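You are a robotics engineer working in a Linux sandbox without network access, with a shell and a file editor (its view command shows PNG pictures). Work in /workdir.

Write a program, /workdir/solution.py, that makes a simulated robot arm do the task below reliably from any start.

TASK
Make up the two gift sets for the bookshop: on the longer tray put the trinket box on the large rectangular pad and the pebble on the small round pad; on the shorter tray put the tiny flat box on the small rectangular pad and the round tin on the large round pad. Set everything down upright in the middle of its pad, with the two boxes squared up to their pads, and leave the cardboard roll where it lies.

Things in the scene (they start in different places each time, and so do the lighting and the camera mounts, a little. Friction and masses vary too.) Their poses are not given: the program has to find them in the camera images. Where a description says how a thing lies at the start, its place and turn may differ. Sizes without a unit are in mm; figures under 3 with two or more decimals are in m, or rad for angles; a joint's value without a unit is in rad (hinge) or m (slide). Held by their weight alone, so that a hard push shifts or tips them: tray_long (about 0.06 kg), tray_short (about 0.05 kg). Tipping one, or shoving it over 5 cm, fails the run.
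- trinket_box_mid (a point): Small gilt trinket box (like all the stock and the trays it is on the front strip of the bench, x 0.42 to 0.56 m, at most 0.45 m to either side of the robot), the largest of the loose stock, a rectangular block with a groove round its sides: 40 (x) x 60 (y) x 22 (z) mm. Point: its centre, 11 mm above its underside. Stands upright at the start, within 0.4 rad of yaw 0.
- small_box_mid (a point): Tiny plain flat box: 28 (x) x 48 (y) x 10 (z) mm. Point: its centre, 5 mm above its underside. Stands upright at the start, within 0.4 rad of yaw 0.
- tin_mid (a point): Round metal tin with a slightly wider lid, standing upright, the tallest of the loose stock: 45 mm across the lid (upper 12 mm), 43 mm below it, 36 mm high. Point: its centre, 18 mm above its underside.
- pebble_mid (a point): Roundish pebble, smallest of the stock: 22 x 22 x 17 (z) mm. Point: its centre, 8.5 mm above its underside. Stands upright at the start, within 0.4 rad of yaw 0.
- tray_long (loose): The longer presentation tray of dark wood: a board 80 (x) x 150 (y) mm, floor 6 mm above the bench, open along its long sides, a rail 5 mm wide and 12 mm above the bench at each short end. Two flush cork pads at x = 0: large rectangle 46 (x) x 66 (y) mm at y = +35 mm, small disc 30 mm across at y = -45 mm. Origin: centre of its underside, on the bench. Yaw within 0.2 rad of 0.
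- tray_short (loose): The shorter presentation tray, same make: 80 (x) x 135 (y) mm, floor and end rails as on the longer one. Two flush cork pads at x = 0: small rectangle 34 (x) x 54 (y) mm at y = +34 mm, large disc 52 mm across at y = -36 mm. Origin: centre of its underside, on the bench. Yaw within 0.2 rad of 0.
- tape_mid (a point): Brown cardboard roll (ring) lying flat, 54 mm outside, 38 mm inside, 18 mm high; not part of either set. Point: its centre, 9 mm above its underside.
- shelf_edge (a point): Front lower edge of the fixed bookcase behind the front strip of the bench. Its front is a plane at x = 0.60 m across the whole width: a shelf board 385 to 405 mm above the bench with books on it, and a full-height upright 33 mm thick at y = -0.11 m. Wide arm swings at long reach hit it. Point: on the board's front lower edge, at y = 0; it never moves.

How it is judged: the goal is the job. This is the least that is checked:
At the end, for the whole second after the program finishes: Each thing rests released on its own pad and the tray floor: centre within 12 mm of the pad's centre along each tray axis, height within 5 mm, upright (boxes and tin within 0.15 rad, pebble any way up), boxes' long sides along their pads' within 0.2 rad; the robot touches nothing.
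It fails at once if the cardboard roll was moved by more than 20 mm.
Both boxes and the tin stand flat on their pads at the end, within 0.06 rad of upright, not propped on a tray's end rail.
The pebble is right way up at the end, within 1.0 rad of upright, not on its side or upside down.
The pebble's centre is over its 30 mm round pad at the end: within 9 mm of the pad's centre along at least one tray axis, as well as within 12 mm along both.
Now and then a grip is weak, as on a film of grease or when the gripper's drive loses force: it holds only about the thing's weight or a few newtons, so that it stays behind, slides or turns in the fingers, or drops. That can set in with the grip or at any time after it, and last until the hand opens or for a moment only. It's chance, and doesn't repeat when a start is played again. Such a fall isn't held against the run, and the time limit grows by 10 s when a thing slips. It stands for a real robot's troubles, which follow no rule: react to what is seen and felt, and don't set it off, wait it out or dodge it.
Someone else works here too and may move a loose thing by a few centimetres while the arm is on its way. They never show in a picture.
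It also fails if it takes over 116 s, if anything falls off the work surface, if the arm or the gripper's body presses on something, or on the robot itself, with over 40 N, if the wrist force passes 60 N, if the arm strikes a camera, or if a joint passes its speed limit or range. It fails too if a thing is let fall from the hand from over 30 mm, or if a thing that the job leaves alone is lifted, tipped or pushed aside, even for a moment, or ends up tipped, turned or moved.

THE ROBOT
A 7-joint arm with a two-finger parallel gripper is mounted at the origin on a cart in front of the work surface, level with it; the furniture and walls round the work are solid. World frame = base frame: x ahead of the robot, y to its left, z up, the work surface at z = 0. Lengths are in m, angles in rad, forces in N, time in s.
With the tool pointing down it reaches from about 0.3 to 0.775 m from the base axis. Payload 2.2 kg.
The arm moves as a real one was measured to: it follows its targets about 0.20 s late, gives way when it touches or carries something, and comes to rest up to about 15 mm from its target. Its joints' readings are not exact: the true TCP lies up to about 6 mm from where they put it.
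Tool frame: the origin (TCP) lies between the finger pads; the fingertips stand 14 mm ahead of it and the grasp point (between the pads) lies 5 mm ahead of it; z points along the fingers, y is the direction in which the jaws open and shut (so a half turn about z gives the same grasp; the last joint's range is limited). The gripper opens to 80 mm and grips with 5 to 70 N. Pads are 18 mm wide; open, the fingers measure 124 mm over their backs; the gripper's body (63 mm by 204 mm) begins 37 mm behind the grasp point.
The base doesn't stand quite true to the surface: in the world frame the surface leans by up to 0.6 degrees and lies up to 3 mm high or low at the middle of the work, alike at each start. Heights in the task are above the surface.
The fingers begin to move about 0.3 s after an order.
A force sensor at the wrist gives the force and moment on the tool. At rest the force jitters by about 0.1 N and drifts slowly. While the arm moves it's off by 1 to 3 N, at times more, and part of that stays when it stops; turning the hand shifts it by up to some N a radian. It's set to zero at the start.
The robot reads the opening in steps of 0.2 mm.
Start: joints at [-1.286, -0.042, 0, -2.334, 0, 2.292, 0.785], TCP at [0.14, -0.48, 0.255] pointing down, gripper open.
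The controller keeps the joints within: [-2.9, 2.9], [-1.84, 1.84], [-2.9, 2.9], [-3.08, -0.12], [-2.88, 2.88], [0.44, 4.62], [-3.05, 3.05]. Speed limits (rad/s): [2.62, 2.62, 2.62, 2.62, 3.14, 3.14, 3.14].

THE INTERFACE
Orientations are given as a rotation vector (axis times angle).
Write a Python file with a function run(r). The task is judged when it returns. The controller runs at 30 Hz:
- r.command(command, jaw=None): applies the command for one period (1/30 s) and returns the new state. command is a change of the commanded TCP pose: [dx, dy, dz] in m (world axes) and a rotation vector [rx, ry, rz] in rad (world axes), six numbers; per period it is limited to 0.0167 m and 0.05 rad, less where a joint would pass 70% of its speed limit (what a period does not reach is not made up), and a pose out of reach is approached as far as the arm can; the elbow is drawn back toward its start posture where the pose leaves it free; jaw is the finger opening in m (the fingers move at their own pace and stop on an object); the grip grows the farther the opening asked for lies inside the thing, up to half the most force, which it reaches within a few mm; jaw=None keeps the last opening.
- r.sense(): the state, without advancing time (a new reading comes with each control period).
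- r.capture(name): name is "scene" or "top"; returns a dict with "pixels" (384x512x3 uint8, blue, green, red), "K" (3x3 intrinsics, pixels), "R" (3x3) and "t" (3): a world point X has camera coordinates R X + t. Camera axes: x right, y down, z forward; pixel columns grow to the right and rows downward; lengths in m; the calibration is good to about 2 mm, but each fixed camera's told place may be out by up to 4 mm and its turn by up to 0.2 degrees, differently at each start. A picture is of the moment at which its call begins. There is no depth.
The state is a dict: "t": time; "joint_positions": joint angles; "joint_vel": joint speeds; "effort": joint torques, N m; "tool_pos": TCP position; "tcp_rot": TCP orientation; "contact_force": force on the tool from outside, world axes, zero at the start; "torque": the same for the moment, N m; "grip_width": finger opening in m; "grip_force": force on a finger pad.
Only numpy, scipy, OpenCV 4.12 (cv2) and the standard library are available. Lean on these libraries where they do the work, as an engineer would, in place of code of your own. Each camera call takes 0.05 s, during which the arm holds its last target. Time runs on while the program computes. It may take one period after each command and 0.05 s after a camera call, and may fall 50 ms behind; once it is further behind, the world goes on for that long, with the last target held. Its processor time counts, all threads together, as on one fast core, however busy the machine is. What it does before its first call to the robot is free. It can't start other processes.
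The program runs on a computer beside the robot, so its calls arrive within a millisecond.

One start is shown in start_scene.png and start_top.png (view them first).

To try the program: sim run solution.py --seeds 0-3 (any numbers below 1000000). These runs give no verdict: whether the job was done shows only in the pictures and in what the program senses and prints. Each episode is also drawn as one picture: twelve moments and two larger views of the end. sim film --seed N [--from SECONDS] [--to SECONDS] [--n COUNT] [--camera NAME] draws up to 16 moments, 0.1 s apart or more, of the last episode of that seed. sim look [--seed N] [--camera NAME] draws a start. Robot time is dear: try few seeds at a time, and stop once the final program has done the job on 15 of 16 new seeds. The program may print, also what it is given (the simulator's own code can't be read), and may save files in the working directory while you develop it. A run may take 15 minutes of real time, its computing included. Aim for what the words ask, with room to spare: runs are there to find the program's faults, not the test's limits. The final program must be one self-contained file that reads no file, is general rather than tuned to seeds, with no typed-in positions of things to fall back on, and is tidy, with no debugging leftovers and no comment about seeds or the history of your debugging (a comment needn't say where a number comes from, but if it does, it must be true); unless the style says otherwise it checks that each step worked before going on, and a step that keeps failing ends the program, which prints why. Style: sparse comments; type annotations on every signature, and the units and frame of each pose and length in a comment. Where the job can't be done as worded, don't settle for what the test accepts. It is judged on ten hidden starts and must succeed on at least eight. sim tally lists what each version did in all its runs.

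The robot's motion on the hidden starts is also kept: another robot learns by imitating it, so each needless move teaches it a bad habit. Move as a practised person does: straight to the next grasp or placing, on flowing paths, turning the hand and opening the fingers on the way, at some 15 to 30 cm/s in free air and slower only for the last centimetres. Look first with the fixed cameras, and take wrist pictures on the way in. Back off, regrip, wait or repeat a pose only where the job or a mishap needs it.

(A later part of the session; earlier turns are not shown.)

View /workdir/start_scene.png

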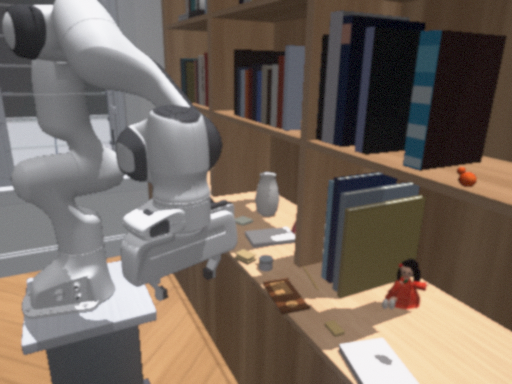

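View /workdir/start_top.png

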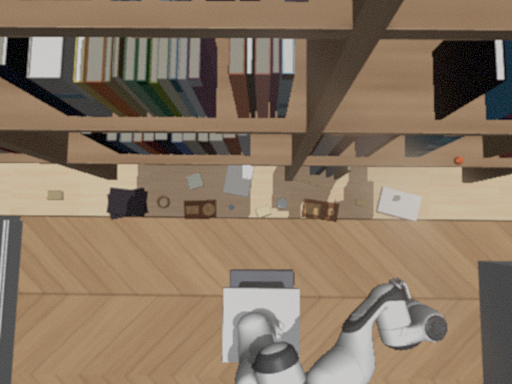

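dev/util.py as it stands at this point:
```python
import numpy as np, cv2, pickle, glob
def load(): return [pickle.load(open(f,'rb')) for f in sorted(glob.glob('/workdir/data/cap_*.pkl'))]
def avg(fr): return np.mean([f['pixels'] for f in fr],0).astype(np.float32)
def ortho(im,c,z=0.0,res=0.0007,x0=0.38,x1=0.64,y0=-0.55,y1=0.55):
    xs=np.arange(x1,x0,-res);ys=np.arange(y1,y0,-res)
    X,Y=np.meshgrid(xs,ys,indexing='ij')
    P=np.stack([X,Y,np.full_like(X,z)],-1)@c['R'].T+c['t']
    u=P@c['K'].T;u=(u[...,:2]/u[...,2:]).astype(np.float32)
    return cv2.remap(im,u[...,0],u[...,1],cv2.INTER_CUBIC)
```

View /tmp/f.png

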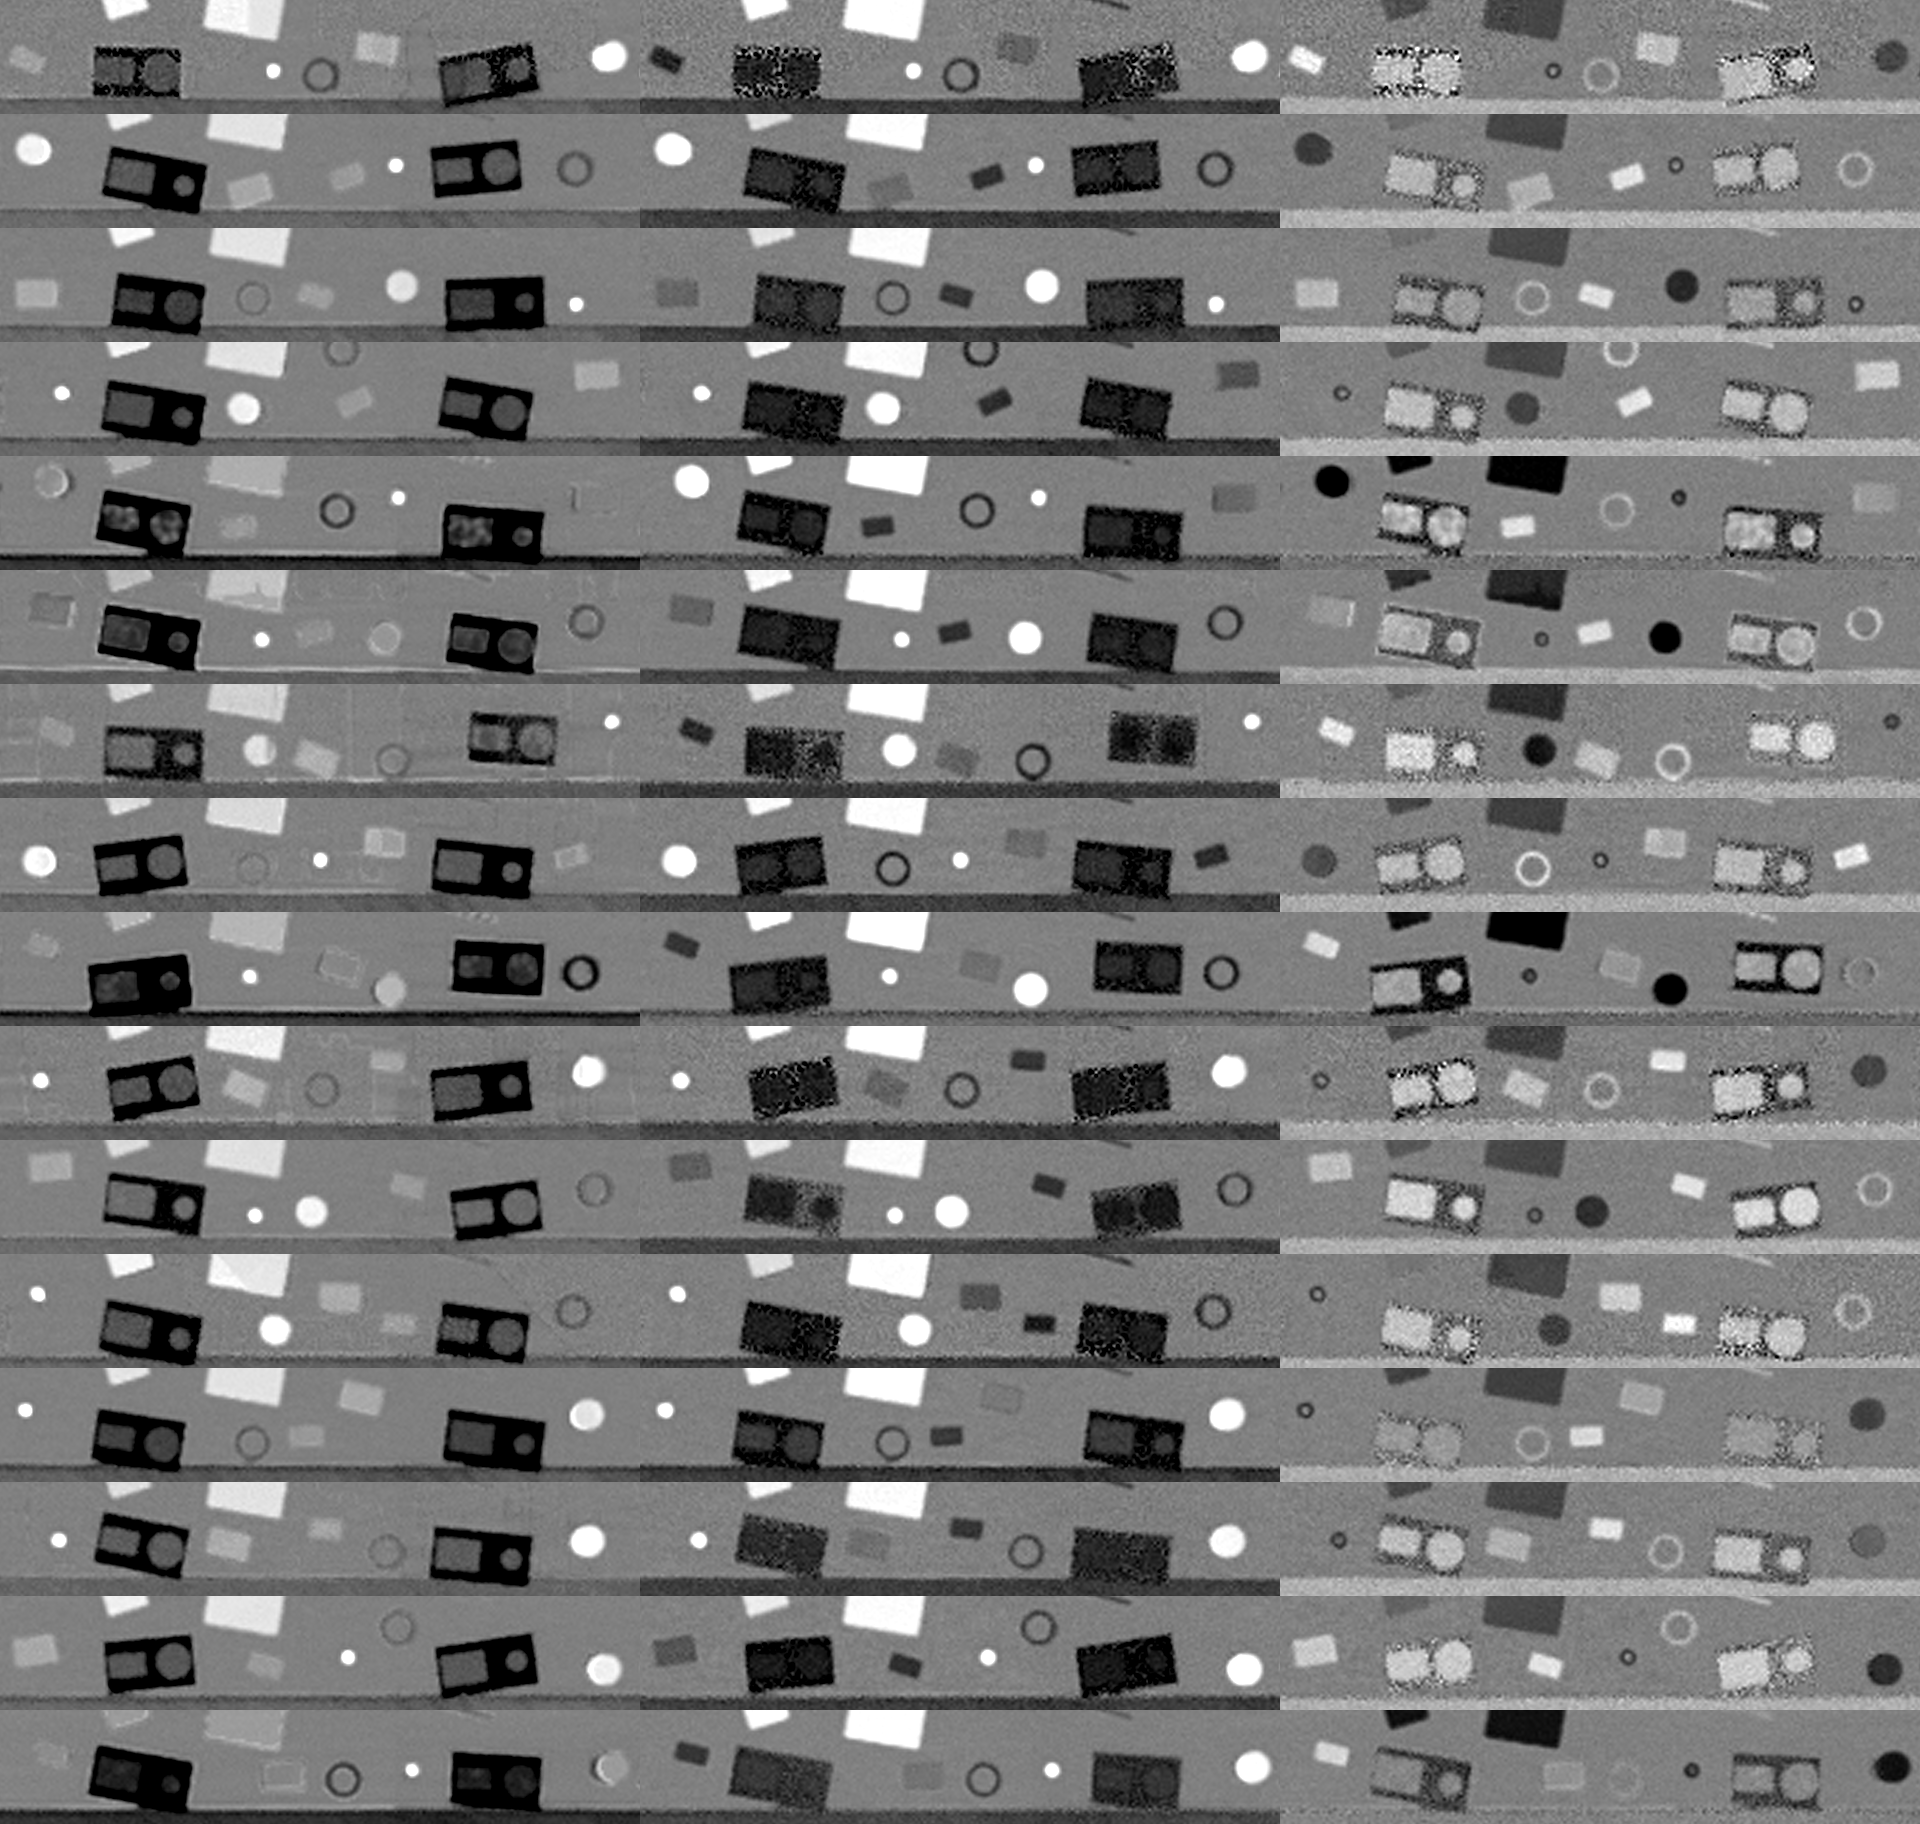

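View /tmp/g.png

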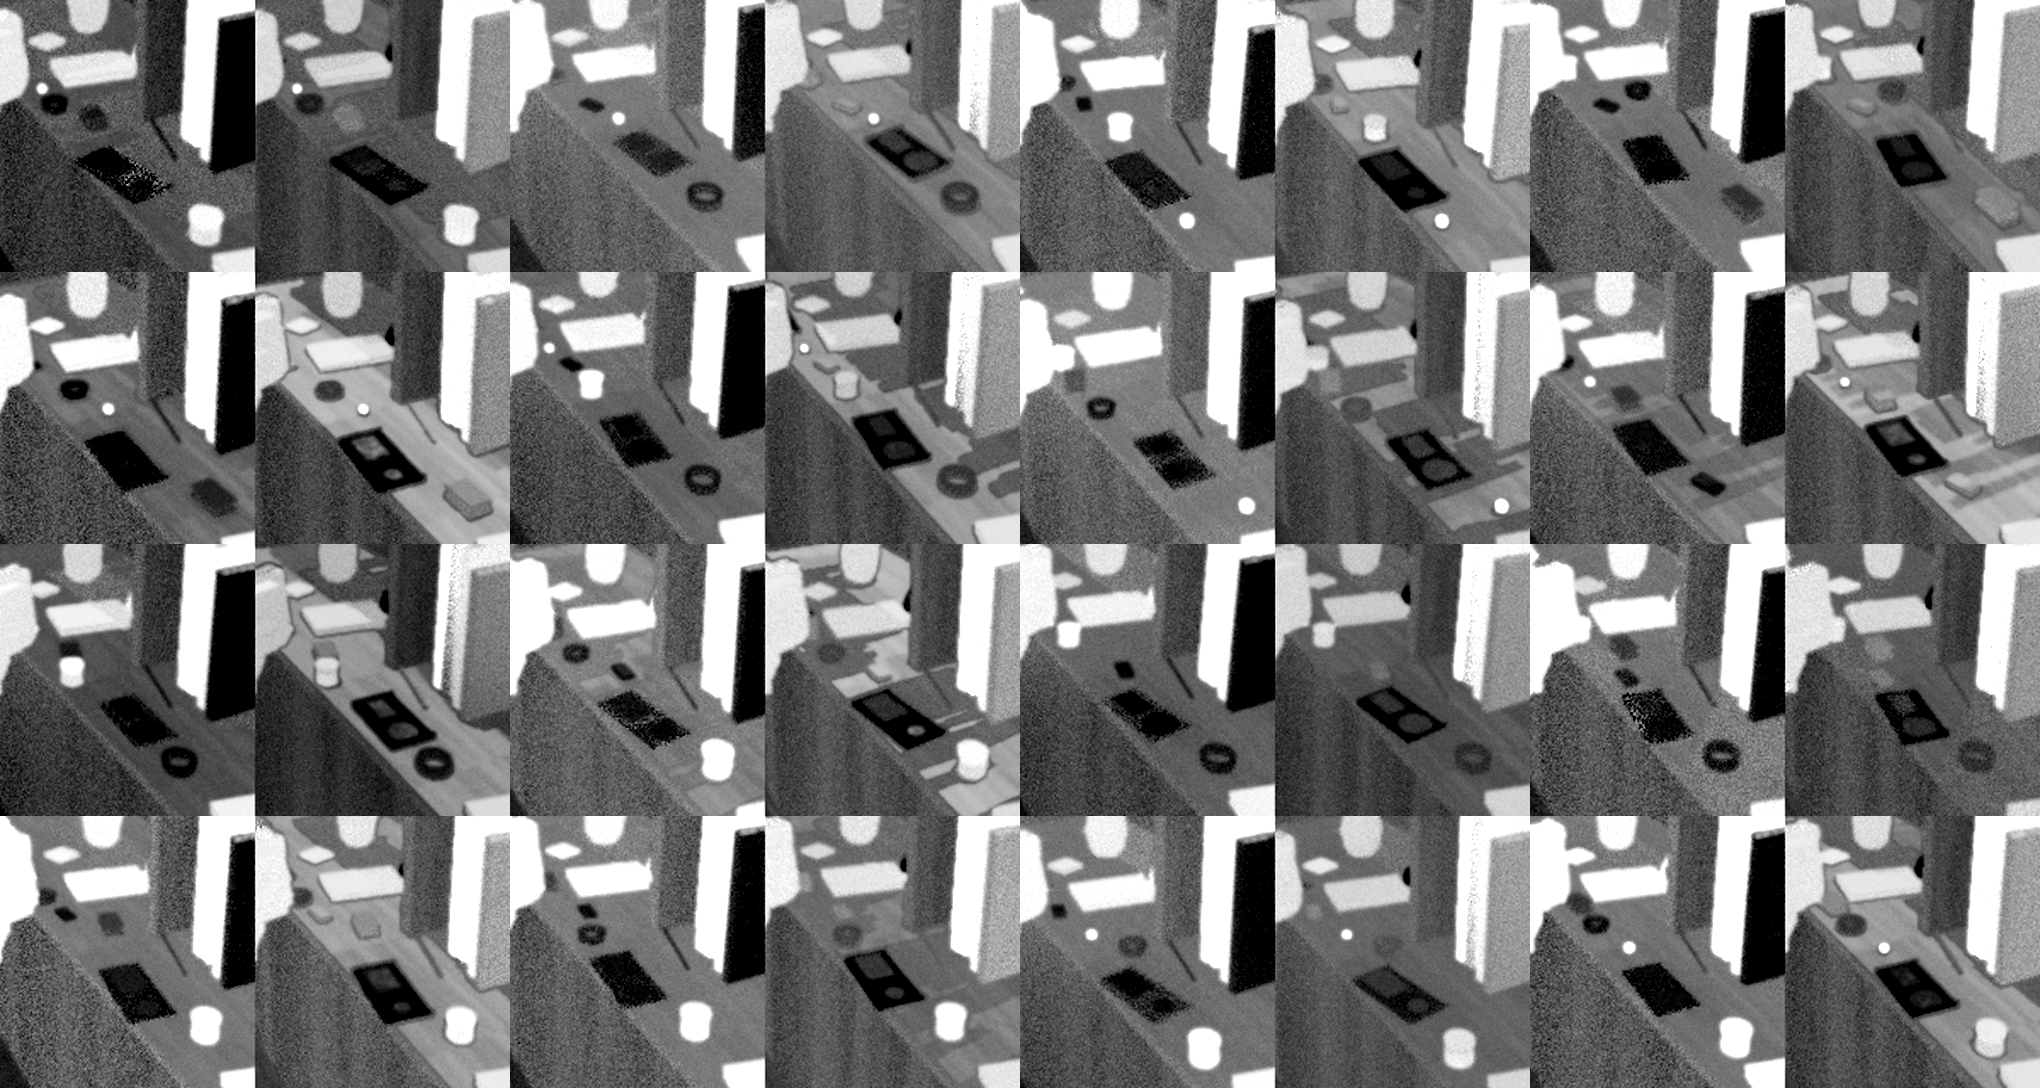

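```bash
cd /workdir; cat > dev/per.py <<'E'
from __future__ import annotations

from dataclasses import dataclass, field
from typing import Any, Callable, Iterable

import cv2
import numpy as np
from scipy.optimize import least_squares
from scipy.spatial.transform import Rotation
from scipy.special import ndtr

Array = np.ndarray

FLOOR = 0.006
BLUR = 0.8  # px


def rectangle(x: float, y: float, at: float = 0.0) -> Array:
    return np.array([[x, y], [-x, y], [-x, -y], [x, -y]]) / 2 + [0, at]


def disc(across: float, at: float = 0.0) -> Array:
    a = np.linspace(0, 2 * np.pi, 16, endpoint=False)
    return 0.505 * across * np.c_[np.cos(a), np.sin(a)] + [0, at]


def prism(outline: Array, *heights: float) -> Array:
    return np.vstack([np.c_[outline, np.full(len(outline), z)] for z in heights])


def turn(yaw: float) -> Array:
    return np.array([[np.cos(yaw), -np.sin(yaw)], [np.sin(yaw), np.cos(yaw)]])


TINTS = {
    "wood": [(-0.30, -0.14), (-0.42, -0.14)],
    "cork": [(-0.07, -0.12)],
    "gilt": [(0.06, -0.04), (0.0, -0.035)],
    "olive": [(0.03, -0.10)],
    "metal": [(0.13, 0.19), (0.02, 0.19)],
    "stone": [(0.45, 0.35)],
    "card": [(-0.04, -0.12)],
    "bench": [(0.0, 0.0)],
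}
ALBEDO = {"wood": 0.35}


@dataclass(eq=False)
class Thing:
    name: str
    size: tuple[float, float, float]
    parts: list[tuple[str, Array]]
    round: bool = False
    pose: Array = field(default_factory=lambda: np.zeros(3))
    base: float = 0.0
    tints: dict = field(default_factory=dict)

    def solids(self, pose: Array) -> list[tuple[str, Array]]:
        rot = turn(pose[2])
        return [(m, np.c_[p[:, :2] @ rot.T + pose[:2], p[:, 2] + self.base]) for m, p in self.parts]

    def tint(self, material):
        return self.tints.get(material, np.array(TINTS[material][0]))


def tray(name, length, pad, pad_at, across, disc_at):
    rails = [("wood", prism(rectangle(0.08, 0.005, s * (length - 0.005) / 2), 0, 0.012)) for s in (1, -1)]
    return Thing(name, (0.08, length, 0.012), [
        ("wood", prism(rectangle(0.08, length), 0, FLOOR)),
        ("cork", prism(rectangle(*pad, pad_at), FLOOR)),
        ("cork", prism(disc(across, disc_at), FLOOR)), *rails])


def make():
    ball = np.vstack([prism(disc(0.022 * np.cos(a)), 0.0085 * (1 + np.sin(a))) for a in (-1.1, -0.5, 0, 0.5, 1.1)])
    return dict(
        long=tray("longer tray", 0.150, (0.046, 0.066), 0.035, 0.030, -0.045),
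        short=tray("shorter tray", 0.135, (0.034, 0.054), 0.034, 0.052, -0.036),
        pebble=Thing("pebble", (0.022, 0.022, 0.017), [("stone", ball)], True),
        tin=Thing("tin", (0.045, 0.045, 0.036), [("metal", prism(disc(0.044), 0, 0.036))], True),
        roll=Thing("roll", (0.054, 0.054, 0.018), [("card", prism(disc(0.054), 0, 0.018)), ("bench", prism(disc(0.036), 0.009))], True),
        flat=Thing("flat box", (0.028, 0.048, 0.010), [("olive", prism(rectangle(0.028, 0.048), 0, 0.010))]),
        trinket=Thing("trinket box", (0.040, 0.060, 0.022), [("gilt", prism(rectangle(0.040, 0.060), 0, 0.022))]),
    )


def cover(outline: Array, pixels: Array, blur=BLUR) -> Array:
    hull = cv2.convexHull(outline.astype(np.float32), returnPoints=False)[:, 0]
    corners = outline[hull]
    along = np.roll(corners, -1, 0) - corners
    normals = along[:, ::-1] * [1, -1] / (np.hypot(*along.T)[:, None] + 1e-9)
    outside = (normals @ pixels.T - (normals * corners).sum(1)[:, None]).max(0)
    return ndtr(-outside / blur)


class Picture:
    def __init__(self, shots, edge=None):
        self.K, self.R, self.t = (np.asarray(shots[0][k]) for k in "KRt")
        self.eye = -self.R.T @ self.t
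        strip = self.project(prism(rectangle(0.24, 1.1) + [0.52, 0], 0, 0.05))
        lo = np.maximum(strip.min(0).astype(int), 0)
        hi = strip.max(0).astype(int)
        self.K = self.K - np.outer([*lo, 0], [0, 0, 1])
        image = np.mean([s["pixels"][lo[1]:hi[1], lo[0]:hi[0]] for s in shots], 0, dtype=np.float32)
        self.image = image
        log = np.log(image + 8)
        raw = np.dstack([log[..., 1] - log[..., 2], log[..., 0] - log[..., 1], log[..., 1]])
        bench = self.flatten(raw, np.arange(0.45, 0.58, 0.005), np.arange(-0.46, 0.46, 0.005), 0).reshape(-1, 3)
        typical = np.median(bench[(bench[:, 1] < -0.1) & (bench[:, 1] > -0.27), 1])
        bench = bench[np.abs(bench[:, 1] - typical) < 0.04]
        bench = bench[np.argsort(bench[:, 2])][:len(bench) // 24 * 24]
        curve = np.median(bench.reshape(24, -1, 3), axis=1)
        self.tint = np.dstack([raw[..., i] - np.interp(raw[..., 2], curve[:, 2], curve[:, i]) for i in (0, 1)]).astype(np.float32)
        self.trust = 1 / np.hypot(0.012, 3.4 / np.sqrt(len(shots)) / (image[..., 1] + 8))
        self.grid = np.dstack(np.meshgrid(np.arange(image.shape[1]), np.arange(image.shape[0]))).astype(float)
        if edge is None:
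            xs = np.arange(0.48, 0.40, -0.001)
            profile = np.percentile(self.flatten(self.tint[..., 1], xs, np.arange(-0.45, 0.45, 0.004), 0), 70, axis=1)
            edge = xs[np.argmax(profile < -0.03)]
        self.edge = edge
        self.hide(prism(rectangle(0.2, 1.3) + [edge - 0.098, 0], 0))

    def project(self, points):
        p = (points @ self.R.T + self.t) @ self.K.T
        return p[..., :2] / p[..., 2:]

    def flatten(self, image, xs, ys, z):
        step = np.array([[0, xs[1] - xs[0], xs[0]], [ys[1] - ys[0], 0, ys[0]], [0, 0, 1]])
        H = self.K @ np.c_[self.R[:, :2], self.R[:, 2] * z + self.t] @ step
        return cv2.warpPerspective(image, H, (len(ys), len(xs)), flags=cv2.INTER_LINEAR | cv2.WARP_INVERSE_MAP)

    def hide(self, points):
        hull = cv2.convexHull(np.round(self.project(points) * 16).astype(np.int32))
        cv2.fillConvexPoly(self.trust, hull, 0, shift=4)

    def window(self, points, margin):
        p = self.project(points)
        lo = np.maximum(p.min(0) - margin, 0).astype(int)
        hi = np.maximum(p.max(0) + margin + 1, 0).astype(int)
        return slice(lo[1], hi[1]), slice(lo[0], hi[0])

    def backdrop(self, things):
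        """Expected (tint * light, light) without the thing sought."""
        out = np.zeros((*self.trust.shape, 3))
        out[..., 2] = 1
        for thing in sorted(things, key=lambda t: (t.base, -np.linalg.norm(t.pose[:2] - self.eye[:2]))):
            for material, points in thing.solids(thing.pose):
                w = self.window(points, 3)
                g = self.grid[w]
                c = cover(self.project(points), g.reshape(-1, 2)).reshape(*g.shape[:2], 1)
                out[w] += c * (ALBEDO.get(material, 1) * np.r_[thing.tint(material), 1] - out[w])
        return out

    def misfit(self, tint):
        return np.log1p(((self.tint - tint) ** 2).sum(-1) * self.trust ** 2 / 4)

    def search(self, thing, back, centre, reach, yaws):
        step = 0.002
        plain = self.misfit(back[..., :2] / back[..., 2:])
        half = np.array(thing.size[:2]) / 2 * [1.5, 1.15] + 0.01
        n = np.ceil(half / step).astype(int)
        m = n + np.ceil(np.array(reach) / step).astype(int)
        xs, ys = (centre[i] + step * np.arange(-m[i], m[i] + 1) for i in (0, 1))
        z = thing.base + thing.size[2] / 2
        spots = np.dstack(np.meshgrid(*(centre[i] + step * np.arange(-n[i], n[i] + 1) for i in (0, 1)), indexing="ij"))
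        pixels = self.project(prism(spots.reshape(-1, 2), z))
        materials = list(dict.fromkeys(m for m, _ in thing.parts))
        gain = {}
        for mat in materials:
            g = plain - np.min([self.misfit(np.array(t)) for t in TINTS[mat]], 0)
            gain[mat] = self.flatten(g.astype(np.float32), xs, ys, z)
        best = (-np.inf, None)
        for yaw in yaws:
            shares = self.shares(thing, np.r_[centre[:2], yaw], pixels, 0.3)
            masks = {mat: s.reshape(spots.shape[:2]).astype(np.float32) for mat, s in shares.items()}
            whole = sum(masks.values())
            rim = cv2.dilate(whole, np.ones((9, 9))) - cv2.dilate(whole, np.ones((3, 3)))
            score = sum(cv2.matchTemplate(gain[mat], masks[mat], cv2.TM_CCORR) for mat in materials)
            score -= cv2.matchTemplate(np.maximum(gain[materials[0]], 0), rim, cv2.TM_CCORR)
            _, top, _, (j, i) = cv2.minMaxLoc(score / whole.sum())
            if top > best[0]:
                best = (top, np.array([xs[i + n[0]], ys[j + n[1]], yaw]))
        return best

    def shares(self, thing, pose, pixels, blur=BLUR):
        out = {}
        for material, points in thing.solids(pose):
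            c = cover(self.project(points), pixels, blur)
            out = {m: s * (1 - c) for m, s in out.items()}
            out[material] = out.get(material, 0) + c
        return out

    def refine(self, thing, back, start):
        points = np.vstack([p for _, p in thing.solids(start)])
        w = self.window(points, 4)
        g = self.grid[w]
        near = cover(self.project(points), g.reshape(-1, 2), 2).reshape(g.shape[:2]) > 0.06
        use = near & (self.trust[w] > 0)
        pixels, seen, trust, behind = g[use], self.tint[w][use], self.trust[w][use][:, None], back[w][use]
        free = 2 if thing.round else 3
        tints = {}

        def residual(delta):
            pose = start.copy()
            pose[:free] += delta * [0.001, 0.001, 0.02][:free]
            shares = self.shares(thing, pose, pixels)
            rest = (1 - sum(shares.values()))[:, None] * behind
            mix = np.stack([s * ALBEDO.get(m, 1) for m, s in shares.items()], 1)
            light = mix.sum(1, keepdims=True) + rest[:, 2:]
            A, b = trust * mix / light, trust * (seen - rest[:, :2] / light)
            prior = np.array([thing.tint(m) for m in shares])
            colours = np.linalg.solve(A.T @ A + 300 * np.eye(len(prior)), A.T @ b + 300 * prior)
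            tints.update(zip(shares, colours))
            return (A @ colours - b).ravel()

        fit = least_squares(lambda d: residual(d - 10), np.full(free, 10.0), loss="cauchy", f_scale=2, diff_step=0.02, xtol=3e-3, ftol=1e-3, max_nfev=8)
        pose = start.copy()
        pose[:free] += (fit.x - 10) * [0.001, 0.001, 0.02][:free]
        return pose, tints, np.sqrt(np.mean(fit.fun ** 2))


def survey(pic):
    things = make()
    found = []
    info = {}
    for k, t in things.items():
        back = pic.backdrop(found)
        lim = 0.25 if k in ("long", "short") else 0.45
        yaws = [0.0] if t.round else np.linspace(-lim, lim, 7)
        s, p = pic.search(t, back, np.array([0.51, 0.0]), (0.075, 0.46), yaws)
        t.pose, t.tints, rms = pic.refine(t, back, p)
        info[k] = (s, p, rms)
        found.append(t)
    return things, info
E
cat > dev/t1.py <<'E'
import sys,time;sys.path.insert(0,'dev')
from util import *; from per import *
np.set_printoptions(precision=3,suppress=True,linewidth=200)
D=load();rows=[]
for i,d in enumerate(D):
  t0=time.process_time();pic=Picture(d['top'][:3]);th,info=survey(pic);dt=time.process_time()-t0
  th2,_=survey(Picture(d['top'][3:4]))
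  print(i,round(dt,2),round(pic.edge,3))
  o=np.clip(ortho(avg(d['top']),d['top'][0],res=0.001,x0=0.41,x1=0.62,y0=-0.49,y1=0.49),0,255).astype(np.uint8)
  for k,t in th.items():
    print('   ',k.ljust(8),t.pose,((t.pose-info[k][1])*[1e3,1e3,1]).round(2),((t.pose-th2[k].pose)*[1e3,1e3,1]).round(2),'s %.2f rms %.2f'%(info[k][0],info[k][2]),*t.tints.values())
    for m,p in t.solids(t.pose):
      q=pic.eye+(p-pic.eye)*(pic.eye[2]/(pic.eye[2]-p[:,2:]))
      cv2.polylines(o,[cv2.convexHull((np.c_[.49-q[:,1],.62-q[:,0]]*16000).astype(np.int32))],True,(0,255,0),1,cv2.LINE_AA,4)
  rows.append(o)
cv2.imwrite('/tmp/f.png',np.hstack([np.vstack(rows[:8]),np.vstack(rows[8:16])]))
E
python3 dev/t1.py
```

View /tmp/f.png

```text
0 0.18 0.442
    long     [ 0.477 -0.251  0.202] [ 4.6  -1.1   0.12] [3.75 0.88 0.11] s 0.04 rms 1.08 [-0.106 -0.07 ] [-0.058 -0.109]
    short    [ 0.48   0.274 -0.024] [ 4.28  0.45 -0.02] [-0.5 -0.6  0. ] s 0.00 rms 1.16 [-0.082 -0.064] [-0.052 -0.106]
    pebble   [0.484 0.07  0.   ] [-0.29  0.42  0.  ] [-0.16  0.08  0.  ] s 0.32 rms 2.12 [0.295 0.266]
    tin      [ 0.504 -0.428  0.   ] [-0.27  2.21  0.  ] [ 0.01 -0.05  0.  ] s 2.63 rms 0.84 [0.154 0.173]
    roll     [ 0.477 -0.001  0.   ] [ 0.73 -0.86  0.  ] [-0.03 -0.02  0.  ] s -0.00 rms 0.61 [-0.057 -0.083] [0.004 0.009]
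    flat     [ 0.5   0.44 -0.44] [ 0.09 -0.38  0.01] [ 0.14  0.66 -0.02] s 1.31 rms 0.53 [ 0.038 -0.099]
    trinket  [ 0.517 -0.084 -0.17 ] [ 0.69  0.06 -0.02] [-0.12  0.2  -0.01] s 0.85 rms 0.51 [ 0.053 -0.033]
1 0.17 0.445
    long     [ 0.49   0.248 -0.21 ] [2.38 0.21 0.04] [0.05 0.06 0.  ] s 0.69 rms 1.19 [-0.187 -0.112] [-0.045 -0.092]
    short    [ 0.508 -0.232  0.091] [ 0.29 -0.33  0.01] [-0.04  0.21  0.  ] s 0.45 rms 1.17 [-0.165 -0.099] [-0.046 -0.094]
    pebble   [ 0.513 -0.113  0.   ] [ 0.6  -0.85  0.  ] [-0.07 -0.01  0.  ] s 0.39 rms 2.02 [0.303 0.266]
    tin      [0.535 0.425 0.   ] [-0.95 -1.09  0.  ] [-0.04  0.09  0.  ] s 2.84 rms 0.71 [0.133 0.171]
    roll     [ 0.507 -0.38   0.   ] [1.08 0.07 0.  ] [-0.01 -0.05  0.  ] s 0.20 rms 0.58 [-0.049 -0.083] [-0.     0.001]
    flat     [ 0.496 -0.04   0.343] [-0.37 -0.17  0.04] [-0.07 -0.18 -0.01] s 1.37 rms 0.42 [ 0.033 -0.089]
    trinket  [0.474 0.104 0.317] [-0.36  0.3   0.02] [-0.28  0.15  0.02] s 0.63 rms 0.40 [ 0.047 -0.024]
2 0.19 0.443
    long     [ 0.476 -0.26   0.032] [ 1.7  -0.03  0.03] [ 0.09  0.39 -0.  ] s 0.80 rms 1.10 [-0.201 -0.101] [-0.068 -0.084]
    short    [ 0.475  0.242 -0.133] [ 2.91 -0.05  0.03] [-0.05  0.04 -0.  ] s 0.73 rms 1.15 [-0.195 -0.094] [-0.068 -0.083]
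    pebble   [ 0.476 -0.381  0.   ] [-0.49  0.62  0.  ] [-0.07 -0.14  0.  ] s 0.30 rms 2.12 [0.296 0.268]
    tin      [ 0.502 -0.121  0.   ] [-0.26 -0.61  0.  ] [-0.08  0.01  0.  ] s 2.61 rms 0.58 [0.11  0.183]
    roll     [0.422 0.196 0.   ] [-11.98   4.45   0.  ] [-10.92   2.9    0.  ] s -0.19 rms 1.25 [-0.106 -0.114] [-0. -0.]
    flat     [ 0.488  0.006 -0.289] [0.49 0.45 0.01] [-0.09  0.1  -0.01] s 1.17 rms 0.38 [ 0.035 -0.083]
    trinket  [0.491 0.421 0.006] [-0.87 -0.63  0.01] [-0.03  0.15  0.01] s 0.85 rms 0.35 [ 0.047 -0.029]
3 0.19 0.446
    long     [ 0.483  0.25  -0.176] [ 0.87  0.08 -0.01] [-0.06  0.33 -0.  ] s 1.20 rms 1.17 [-0.207 -0.114] [-0.058 -0.111]
    short    [ 0.489 -0.246 -0.193] [ 1.36 -0.41  0.06] [-0.05  0.38 -0.  ] s 1.08 rms 1.18 [-0.195 -0.105] [-0.06  -0.111]
    pebble   [0.513 0.385 0.   ] [-1.12 -0.82  0.  ] [ 0.   -0.03  0.  ] s 0.37 rms 2.10 [0.303 0.269]
    tin      [0.489 0.114 0.   ] [-0.78 -0.31  0.  ] [ 0.01 -0.02  0.  ] s 2.44 rms 0.65 [0.131 0.167]
    roll     [ 0.579 -0.03   0.   ] [ 0.63 -0.47  0.  ] [0.16 0.24 0.  ] s 0.21 rms 0.59 [-0.032 -0.097] [0.005 0.007]
    flat     [ 0.5   -0.052  0.464] [0.1  0.37 0.01] [-0.26  0.05  0.  ] s 1.47 rms 0.41 [ 0.032 -0.092]
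    trinket  [ 0.54  -0.412  0.08 ] [-0.48 -0.13  0.08] [-0.11  0.11  0.01] s 1.04 rms 0.42 [ 0.045 -0.048]
4 0.18 0.441
    long     [ 0.473 -0.258 -0.089] [ 0.81  0.48 -0.01] [ 0.1   0.04 -0.  ] s 1.54 rms 1.64 [-0.257 -0.123] [-0.069 -0.105]
    short    [ 0.49   0.264 -0.206] [-0.03  0.4   0.04] [ 0.07  0.08 -0.  ] s 1.50 rms 1.85 [-0.241 -0.115] [-0.066 -0.106]
    pebble   [ 0.444 -0.261  0.   ] [10.09  3.3   0.  ] [37.61  6.92  0.  ] s -0.02 rms 0.84 [-0.277 -0.135]
    tin      [0.55  0.397 0.   ] [-0.43 -1.21  0.  ] [-0.14 -0.02  0.  ] s 2.94 rms 1.10 [0.024 0.188]
    roll     [ 0.507 -0.025  0.   ] [-0.55  0.76  0.  ] [0.03 0.03 0.  ] s 0.19 rms 0.75 [-0.072 -0.092] [0.007 0.008]
    flat     [0.484 0.123 0.123] [-0.02 -0.61 -0.03] [ 0.17 -0.14 -0.01] s 1.34 rms 0.48 [ 0.028 -0.088]
    trinket  [ 0.525 -0.407  0.033] [-0.79 -0.8   0.03] [-0.13 -0.19 -0.02] s 0.37 rms 0.41 [-0.001 -0.028]
5 0.18 0.439
    long     [ 0.49   0.257 -0.188] [-0.37  0.53 -0.02] [ 0.15  0.25 -0.  ] s 1.28 rms 1.78 [-0.2  -0.11] [-0.077 -0.109]
    short    [ 0.48  -0.257 -0.154] [ 2.07 -0.64  0.01] [-0.04  0.21  0.  ] s 1.25 rms 1.68 [-0.194 -0.109] [-0.077 -0.109]
    pebble   [ 0.436 -0.212  0.   ] [1.96 9.65 0.  ] [ 0.2  -0.76  0.  ] s -0.10 rms 1.33 [0.037 0.011]
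    tin      [ 0.487 -0.096  0.   ] [-0.74  0.24  0.  ] [0.03 0.13 0.  ] s 2.77 rms 0.73 [0.035 0.188]
    roll     [ 0.511 -0.395  0.   ] [ 1.06 -1.15  0.  ] [-0.15  0.05  0.  ] s 0.07 rms 0.76 [-0.041 -0.075] [-0.004  0.001]
    flat     [0.497 0.009 0.228] [ 0.55  0.73 -0.07] [-0.18  0.03  0.02] s 1.27 rms 0.47 [ 0.023 -0.088]
    trinket  [ 0.529  0.401 -0.138] [1.3  0.52 0.01] [-0.55 -0.24 -0.  ] s 0.54 rms 0.56 [-0.009 -0.034]
6 0.2 0.443
    long     [ 0.475  0.248 -0.067] [41.25 -2.31  0.18] [-3.9   0.15 -0.03] s -0.20 rms 1.18 [-0.098 -0.068] [-0.04 -0.11]
    short    [ 0.507 -0.287 -0.067] [-0.56  0.62  0.02] [  80.56 -533.69   -0.15] s -0.44 rms 0.91 [-0.094 -0.066] [-0.034 -0.12 ]
    pebble   [ 0.416 -0.113  0.   ] [-17.64  -0.95   0.  ] [ -14.77 -352.37    0.  ] s -0.00 rms 2.81 [0.45 0.35]
    tin      [0.489 0.09  0.   ] [-0.65  0.34  0.  ] [-0.02 -0.23  0.  ] s 2.32 rms 0.71 [0.096 0.191]
    roll     [ 0.474 -0.108  0.   ] [-0.24 -0.39  0.  ] [-29.93 212.56   0.  ] s 0.18 rms 0.63 [-0.026 -0.101] [0.009 0.009]
    flat     [ 0.519  0.394 -0.404] [0.72 0.17 0.05] [-0.13 -0.3   0.04] s 1.36 rms 0.47 [ 0.028 -0.096]
    trinket  [ 0.476  0.005 -0.418] [-0.24  0.83  0.03] [-0.27  0.35 -0.02] s 0.76 rms 0.48 [ 0.051 -0.031]
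7 0.18 0.446
    long     [ 0.483 -0.242 -0.109] [ 2.64  0.31 -0.03] [ 0.13  0.29 -0.  ] s 1.03 rms 1.32 [-0.215 -0.117] [-0.043 -0.092]
    short    [0.489 0.269 0.137] [ 0.89  0.5  -0.03] [-0.06  0.08  0.  ] s 0.99 rms 1.27 [-0.216 -0.114] [-0.043 -0.094]
    pebble   [0.497 0.    0.   ] [0.84 0.05 0.  ] [-0.02 -0.17  0.  ] s 0.89 rms 2.12 [0.329 0.294]
    tin      [0.494 0.415 0.   ] [ 0.1  -0.56  0.  ] [-0.08 -0.06  0.  ] s 2.44 rms 0.97 [0.137 0.155]
    roll     [0.484 0.101 0.   ] [-0.42  0.53  0.  ] [0.03 0.01 0.  ] s 0.03 rms 0.65 [-0.01  -0.096] [0.004 0.011]
    flat     [ 0.502 -0.375  0.289] [ 0.45 -1.11 -0.01] [-0.34  0.23  0.  ] s 1.52 rms 0.50 [ 0.03  -0.095]
    trinket  [ 0.522 -0.096 -0.098] [0.14 0.25 0.05] [-0.23 -0.15  0.02] s 0.60 rms 0.46 [ 0.046 -0.023]
8 0.18 0.441
    long     [0.48  0.271 0.111] [1.62 0.71 0.03] [0.14 0.01 0.  ] s 1.82 rms 1.77 [-0.3   -0.109] [-0.075 -0.098]
    short    [ 0.506 -0.265 -0.048] [0.22 0.91 0.04] [-0.01  0.    0.  ] s 1.54 rms 1.81 [-0.271 -0.103] [-0.077 -0.099]
    pebble   [0.447 0.26  0.   ] [12.6   0.16  0.  ] [-6.59 28.11  0.  ] s -0.02 rms 1.01 [-0.321 -0.111]
    tin      [ 0.472 -0.104  0.   ] [0.26 0.29 0.  ] [-0.08 -0.01  0.  ] s 2.48 rms 0.80 [0.062 0.211]
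    roll     [ 0.498 -0.389  0.   ] [0.28 1.32 0.  ] [-0.05  0.18  0.  ] s 0.19 rms 0.93 [-0.111 -0.086] [-0.004  0.002]
    flat     [ 0.54   0.416 -0.391] [0.33 0.25 0.06] [ 0.07 -0.06  0.  ] s 1.29 rms 0.44 [ 0.025 -0.086]
    trinket  [ 0.508 -0.032 -0.311] [-0.18 -1.73 -0.01] [ 0.12 -0.47 -0.  ] s -0.00 rms 0.44 [ 0.014 -0.019]
9 0.16 0.444
    long     [ 0.493 -0.239  0.117] [-0.51  0.57 -0.05] [-0.02  0.03  0.  ] s 0.79 rms 1.16 [-0.196 -0.091] [-0.047 -0.113]
    short    [0.498 0.25  0.183] [-0.25 -0.38  0.02] [ 0.07  0.04 -0.  ] s 0.61 rms 1.17 [-0.172 -0.078] [-0.048 -0.113]
    pebble   [0.508 0.417 0.   ] [-0.06 -0.89  0.  ] [0.06 0.09 0.  ] s 1.13 rms 1.62 [0.352 0.303]
    tin      [ 0.52  -0.397  0.   ] [-0.14  1.31  0.  ] [0.03 0.19 0.  ] s 2.59 rms 1.20 [0.144 0.169]
    roll     [ 0.493 -0.002  0.   ] [-0.77 -0.4   0.  ] [  89.62 -281.48    0.  ] s -0.12 rms 0.54 [-0.028 -0.081] [0.003 0.007]
    flat     [ 0.538 -0.101 -0.064] [-0.2   1.2   0.09] [ 0.2  -0.21  0.01] s 1.41 rms 0.46 [ 0.042 -0.088]
    trinket  [ 0.496  0.111 -0.413] [0.14 1.16 0.04] [ 0.19 -0.09 -0.01] s 0.85 rms 0.44 [ 0.052 -0.032]
10 0.17 0.442
    long     [ 0.456 -0.272 -0.5  ] [21.62 -2.11 -0.25] [-2.28 -2.1   0.06] s -0.23 rms 2.31 [-0.061 -0.068] [-0.061 -0.109]
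    short    [ 0.494  0.246 -0.161] [-0.11 -0.05  0.01] [ 59.21 517.23  -0.57] s -0.31 rms 1.43 [-0.109 -0.069] [-0.038 -0.103]
    pebble   [ 0.432 -0.262  0.   ] [-1.53  6.45  0.  ] [22.88  5.47  0.  ] s -0.01 rms 2.96 [0.315 0.36 ]
    tin      [0.482 0.013 0.   ] [-0.47 -1.01  0.  ] [0.01 0.01 0.  ] s 3.08 rms 0.64 [0.136 0.193]
    roll     [ 0.495 -0.298  0.   ] [1.05 1.6  0.  ] [  -4.73 -584.9     0.  ] s 0.62 rms 2.01 [-0.06  -0.129] [-0.02  -0.113]
    flat     [ 0.521 -0.132 -0.28 ] [-0.66 -0.06  0.02] [-0.23 -0.09 -0.01] s 1.36 rms 0.41 [ 0.031 -0.088]
    trinket  [0.549 0.401 0.086] [ 0.94 -0.53 -0.06] [ 0.32 -0.54 -0.02] s 0.81 rms 0.38 [ 0.041 -0.038]
11 0.2 0.436
    long     [ 0.47   0.253 -0.196] [ 1.99 -1.   -0.03] [ 0.06  0.36 -0.01] s 0.72 rms 1.13 [-0.171 -0.11 ] [-0.049 -0.113]
    short    [ 0.47  -0.242 -0.138] [ 2.31 -0.22  0.03] [ 0.02  0.11 -0.  ] s 0.71 rms 1.08 [-0.173 -0.107] [-0.051 -0.111]
    pebble   [0.529 0.421 0.   ] [-0.8  -0.94  0.  ] [-0.04  0.04  0.  ] s 0.62 rms 2.00 [0.316 0.276]
    tin      [0.475 0.067 0.   ] [ 0.98 -0.74  0.  ] [0.03 0.02 0.  ] s 2.47 rms 0.62 [0.157 0.186]
    roll     [ 0.503 -0.377  0.   ] [-0.96  0.62  0.  ] [0.16 0.08 0.  ] s 0.06 rms 0.60 [-0.04  -0.079] [-0.     0.001]
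    flat     [ 0.485 -0.118 -0.054] [-0.75 -0.19 -0.05] [ 0.06 -0.58  0.01] s 1.22 rms 0.56 [ 0.035 -0.101]
    trinket  [ 0.524 -0.029 -0.024] [ 0.03  0.57 -0.02] [ 0.11 -0.1  -0.01] s 1.02 rms 0.45 [ 0.047 -0.051]
12 0.18 0.443
    long     [ 0.48 -0.26 -0.14] [2.22 0.02 0.03] [ 0.11 -0.19 -0.  ] s 0.82 rms 1.23 [-0.187 -0.126] [-0.071 -0.081]
    short    [ 0.48   0.271 -0.155] [ 2.04 -0.5   0.01] [ 0.07 -0.09  0.  ] s 0.77 rms 1.26 [-0.179 -0.119] [-0.072 -0.08 ]
    pebble   [0.526 0.44  0.   ] [ 0.47 -0.19  0.  ] [ 0.17 -0.09  0.  ] s 0.40 rms 2.09 [0.297 0.273]
    tin      [ 0.518 -0.395  0.   ] [ 0.02 -0.66  0.  ] [-0.04  0.02  0.  ] s 2.11 rms 0.75 [0.118 0.151]
    roll     [0.434 0.36  0.   ] [ 0.06 21.61  0.  ] [ 11.98 136.04   0.  ] s -0.22 rms 1.22 [0.    0.002] [0.006 0.002]
    flat     [0.488 0.021 0.052] [-0.31  0.61  0.05] [ 0.12 -0.12 -0.  ] s 1.11 rms 0.39 [ 0.031 -0.081]
    trinket  [ 0.544 -0.061 -0.245] [-0.37 -0.72  0.06] [-0.06  0.1  -0.01] s 0.37 rms 0.32 [ 0.048 -0.013]
13 0.19 0.446
    long     [ 0.477 -0.24  -0.094] [ 3.45  0.01 -0.01] [-0.15 -0.05  0.  ] s 0.48 rms 0.92 [-0.17  -0.087] [-0.041 -0.101]
    short    [ 0.494  0.266 -0.209] [0.43 0.44 0.04] [-0.17 -0.34 -0.  ] s 0.11 rms 0.96 [-0.15  -0.069] [-0.039 -0.097]
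    pebble   [0.502 0.39  0.   ] [ 0.5  -0.31  0.  ] [ 0.14 -0.1   0.  ] s 0.41 rms 1.51 [0.298 0.279]
    tin      [ 0.5   -0.395  0.   ] [-0.05  0.63  0.  ] [0.02 0.11 0.  ] s 2.07 rms 0.71 [0.154 0.144]
    roll     [ 0.424 -0.233  0.   ] [-9.56 -5.43  0.  ] [  -1.77 -459.12    0.  ] s -0.16 rms 0.72 [-0.171 -0.142] [-0. -0.]
    flat     [ 0.52  -0.009 -0.116] [-0.15  1.    0.03] [-0.14  0.19  0.02] s 1.14 rms 0.43 [ 0.037 -0.083]
    trinket  [ 0.496  0.136 -0.233] [-0.02  0.18  0.07] [ 0.27  0.17 -0.01] s 0.54 rms 0.36 [ 0.05  -0.018]
14 0.18 0.439
    long     [ 0.486 -0.248  0.158] [ 1.55 -0.22 -0.01] [-0.03 -0.02 -0.  ] s 0.89 rms 1.18 [-0.179 -0.125] [-0.045 -0.118]
    short    [0.489 0.255 0.103] [ 0.65 -0.82  0.02] [0.08 0.04 0.  ] s 0.73 rms 1.27 [-0.162 -0.113] [-0.045 -0.117]
    pebble   [ 0.498 -0.041  0.   ] [0.33 0.92 0.  ] [ 0.12 -0.09  0.  ] s 0.40 rms 2.03 [0.305 0.271]
    tin      [ 0.478 -0.42   0.   ] [0.38 0.11 0.  ] [-0.01  0.09  0.  ] s 3.14 rms 0.90 [0.128 0.185]
    roll     [0.42  0.256 0.   ] [-14.02   3.98   0.  ] [-0.32 -6.8   0.  ] s -0.29 rms 1.32 [0.015 0.025] [-0.001 -0.   ]
    flat     [ 0.486  0.082 -0.307] [-0.32  0.2  -0.01] [0.07 0.18 0.01] s 1.38 rms 0.44 [ 0.031 -0.089]
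    trinket  [0.507 0.425 0.154] [ 1.03 -1.29  0.  ] [0.18 0.2  0.01] s 1.01 rms 0.43 [ 0.044 -0.045]
15 0.19 0.44
    long     [ 0.486  0.268 -0.204] [2.26 0.22 0.05] [-0.07  0.16  0.  ] s 0.67 rms 1.35 [-0.192 -0.076] [-0.101 -0.081]
    short    [ 0.484 -0.263 -0.068] [ 1.59 -0.59  0.01] [-0.05  0.06 -0.  ] s 1.03 rms 1.33 [-0.213 -0.09 ] [-0.101 -0.085]
    pebble   [0.451 0.168 0.   ] [16.71  8.28  0.  ] [  5.02 162.67   0.  ] s -0.05 rms 0.53 [0.005 0.004]
    tin      [ 0.502 -0.433  0.   ] [0.35 1.49 0.  ] [-0.06  0.08  0.  ] s 1.60 rms 0.93 [0.035 0.145]
    roll     [ 0.485 -0.035  0.   ] [-0.65 -0.92  0.  ] [-0.17 -0.02  0.  ] s -0.35 rms 0.71 [-0.057 -0.058] [0.006 0.006]
    flat     [ 0.524  0.402 -0.258] [ 0.38 -0.34  0.04] [-0.26 -0.15 -0.01] s 1.05 rms 0.47 [ 0.017 -0.082]
    trinket  [ 0.452 -0.165  0.141] [17.88  9.21 -0.31] [-3.84 -1.28  0.11] s -0.07 rms 0.82 [-0.002 -0.004]
```

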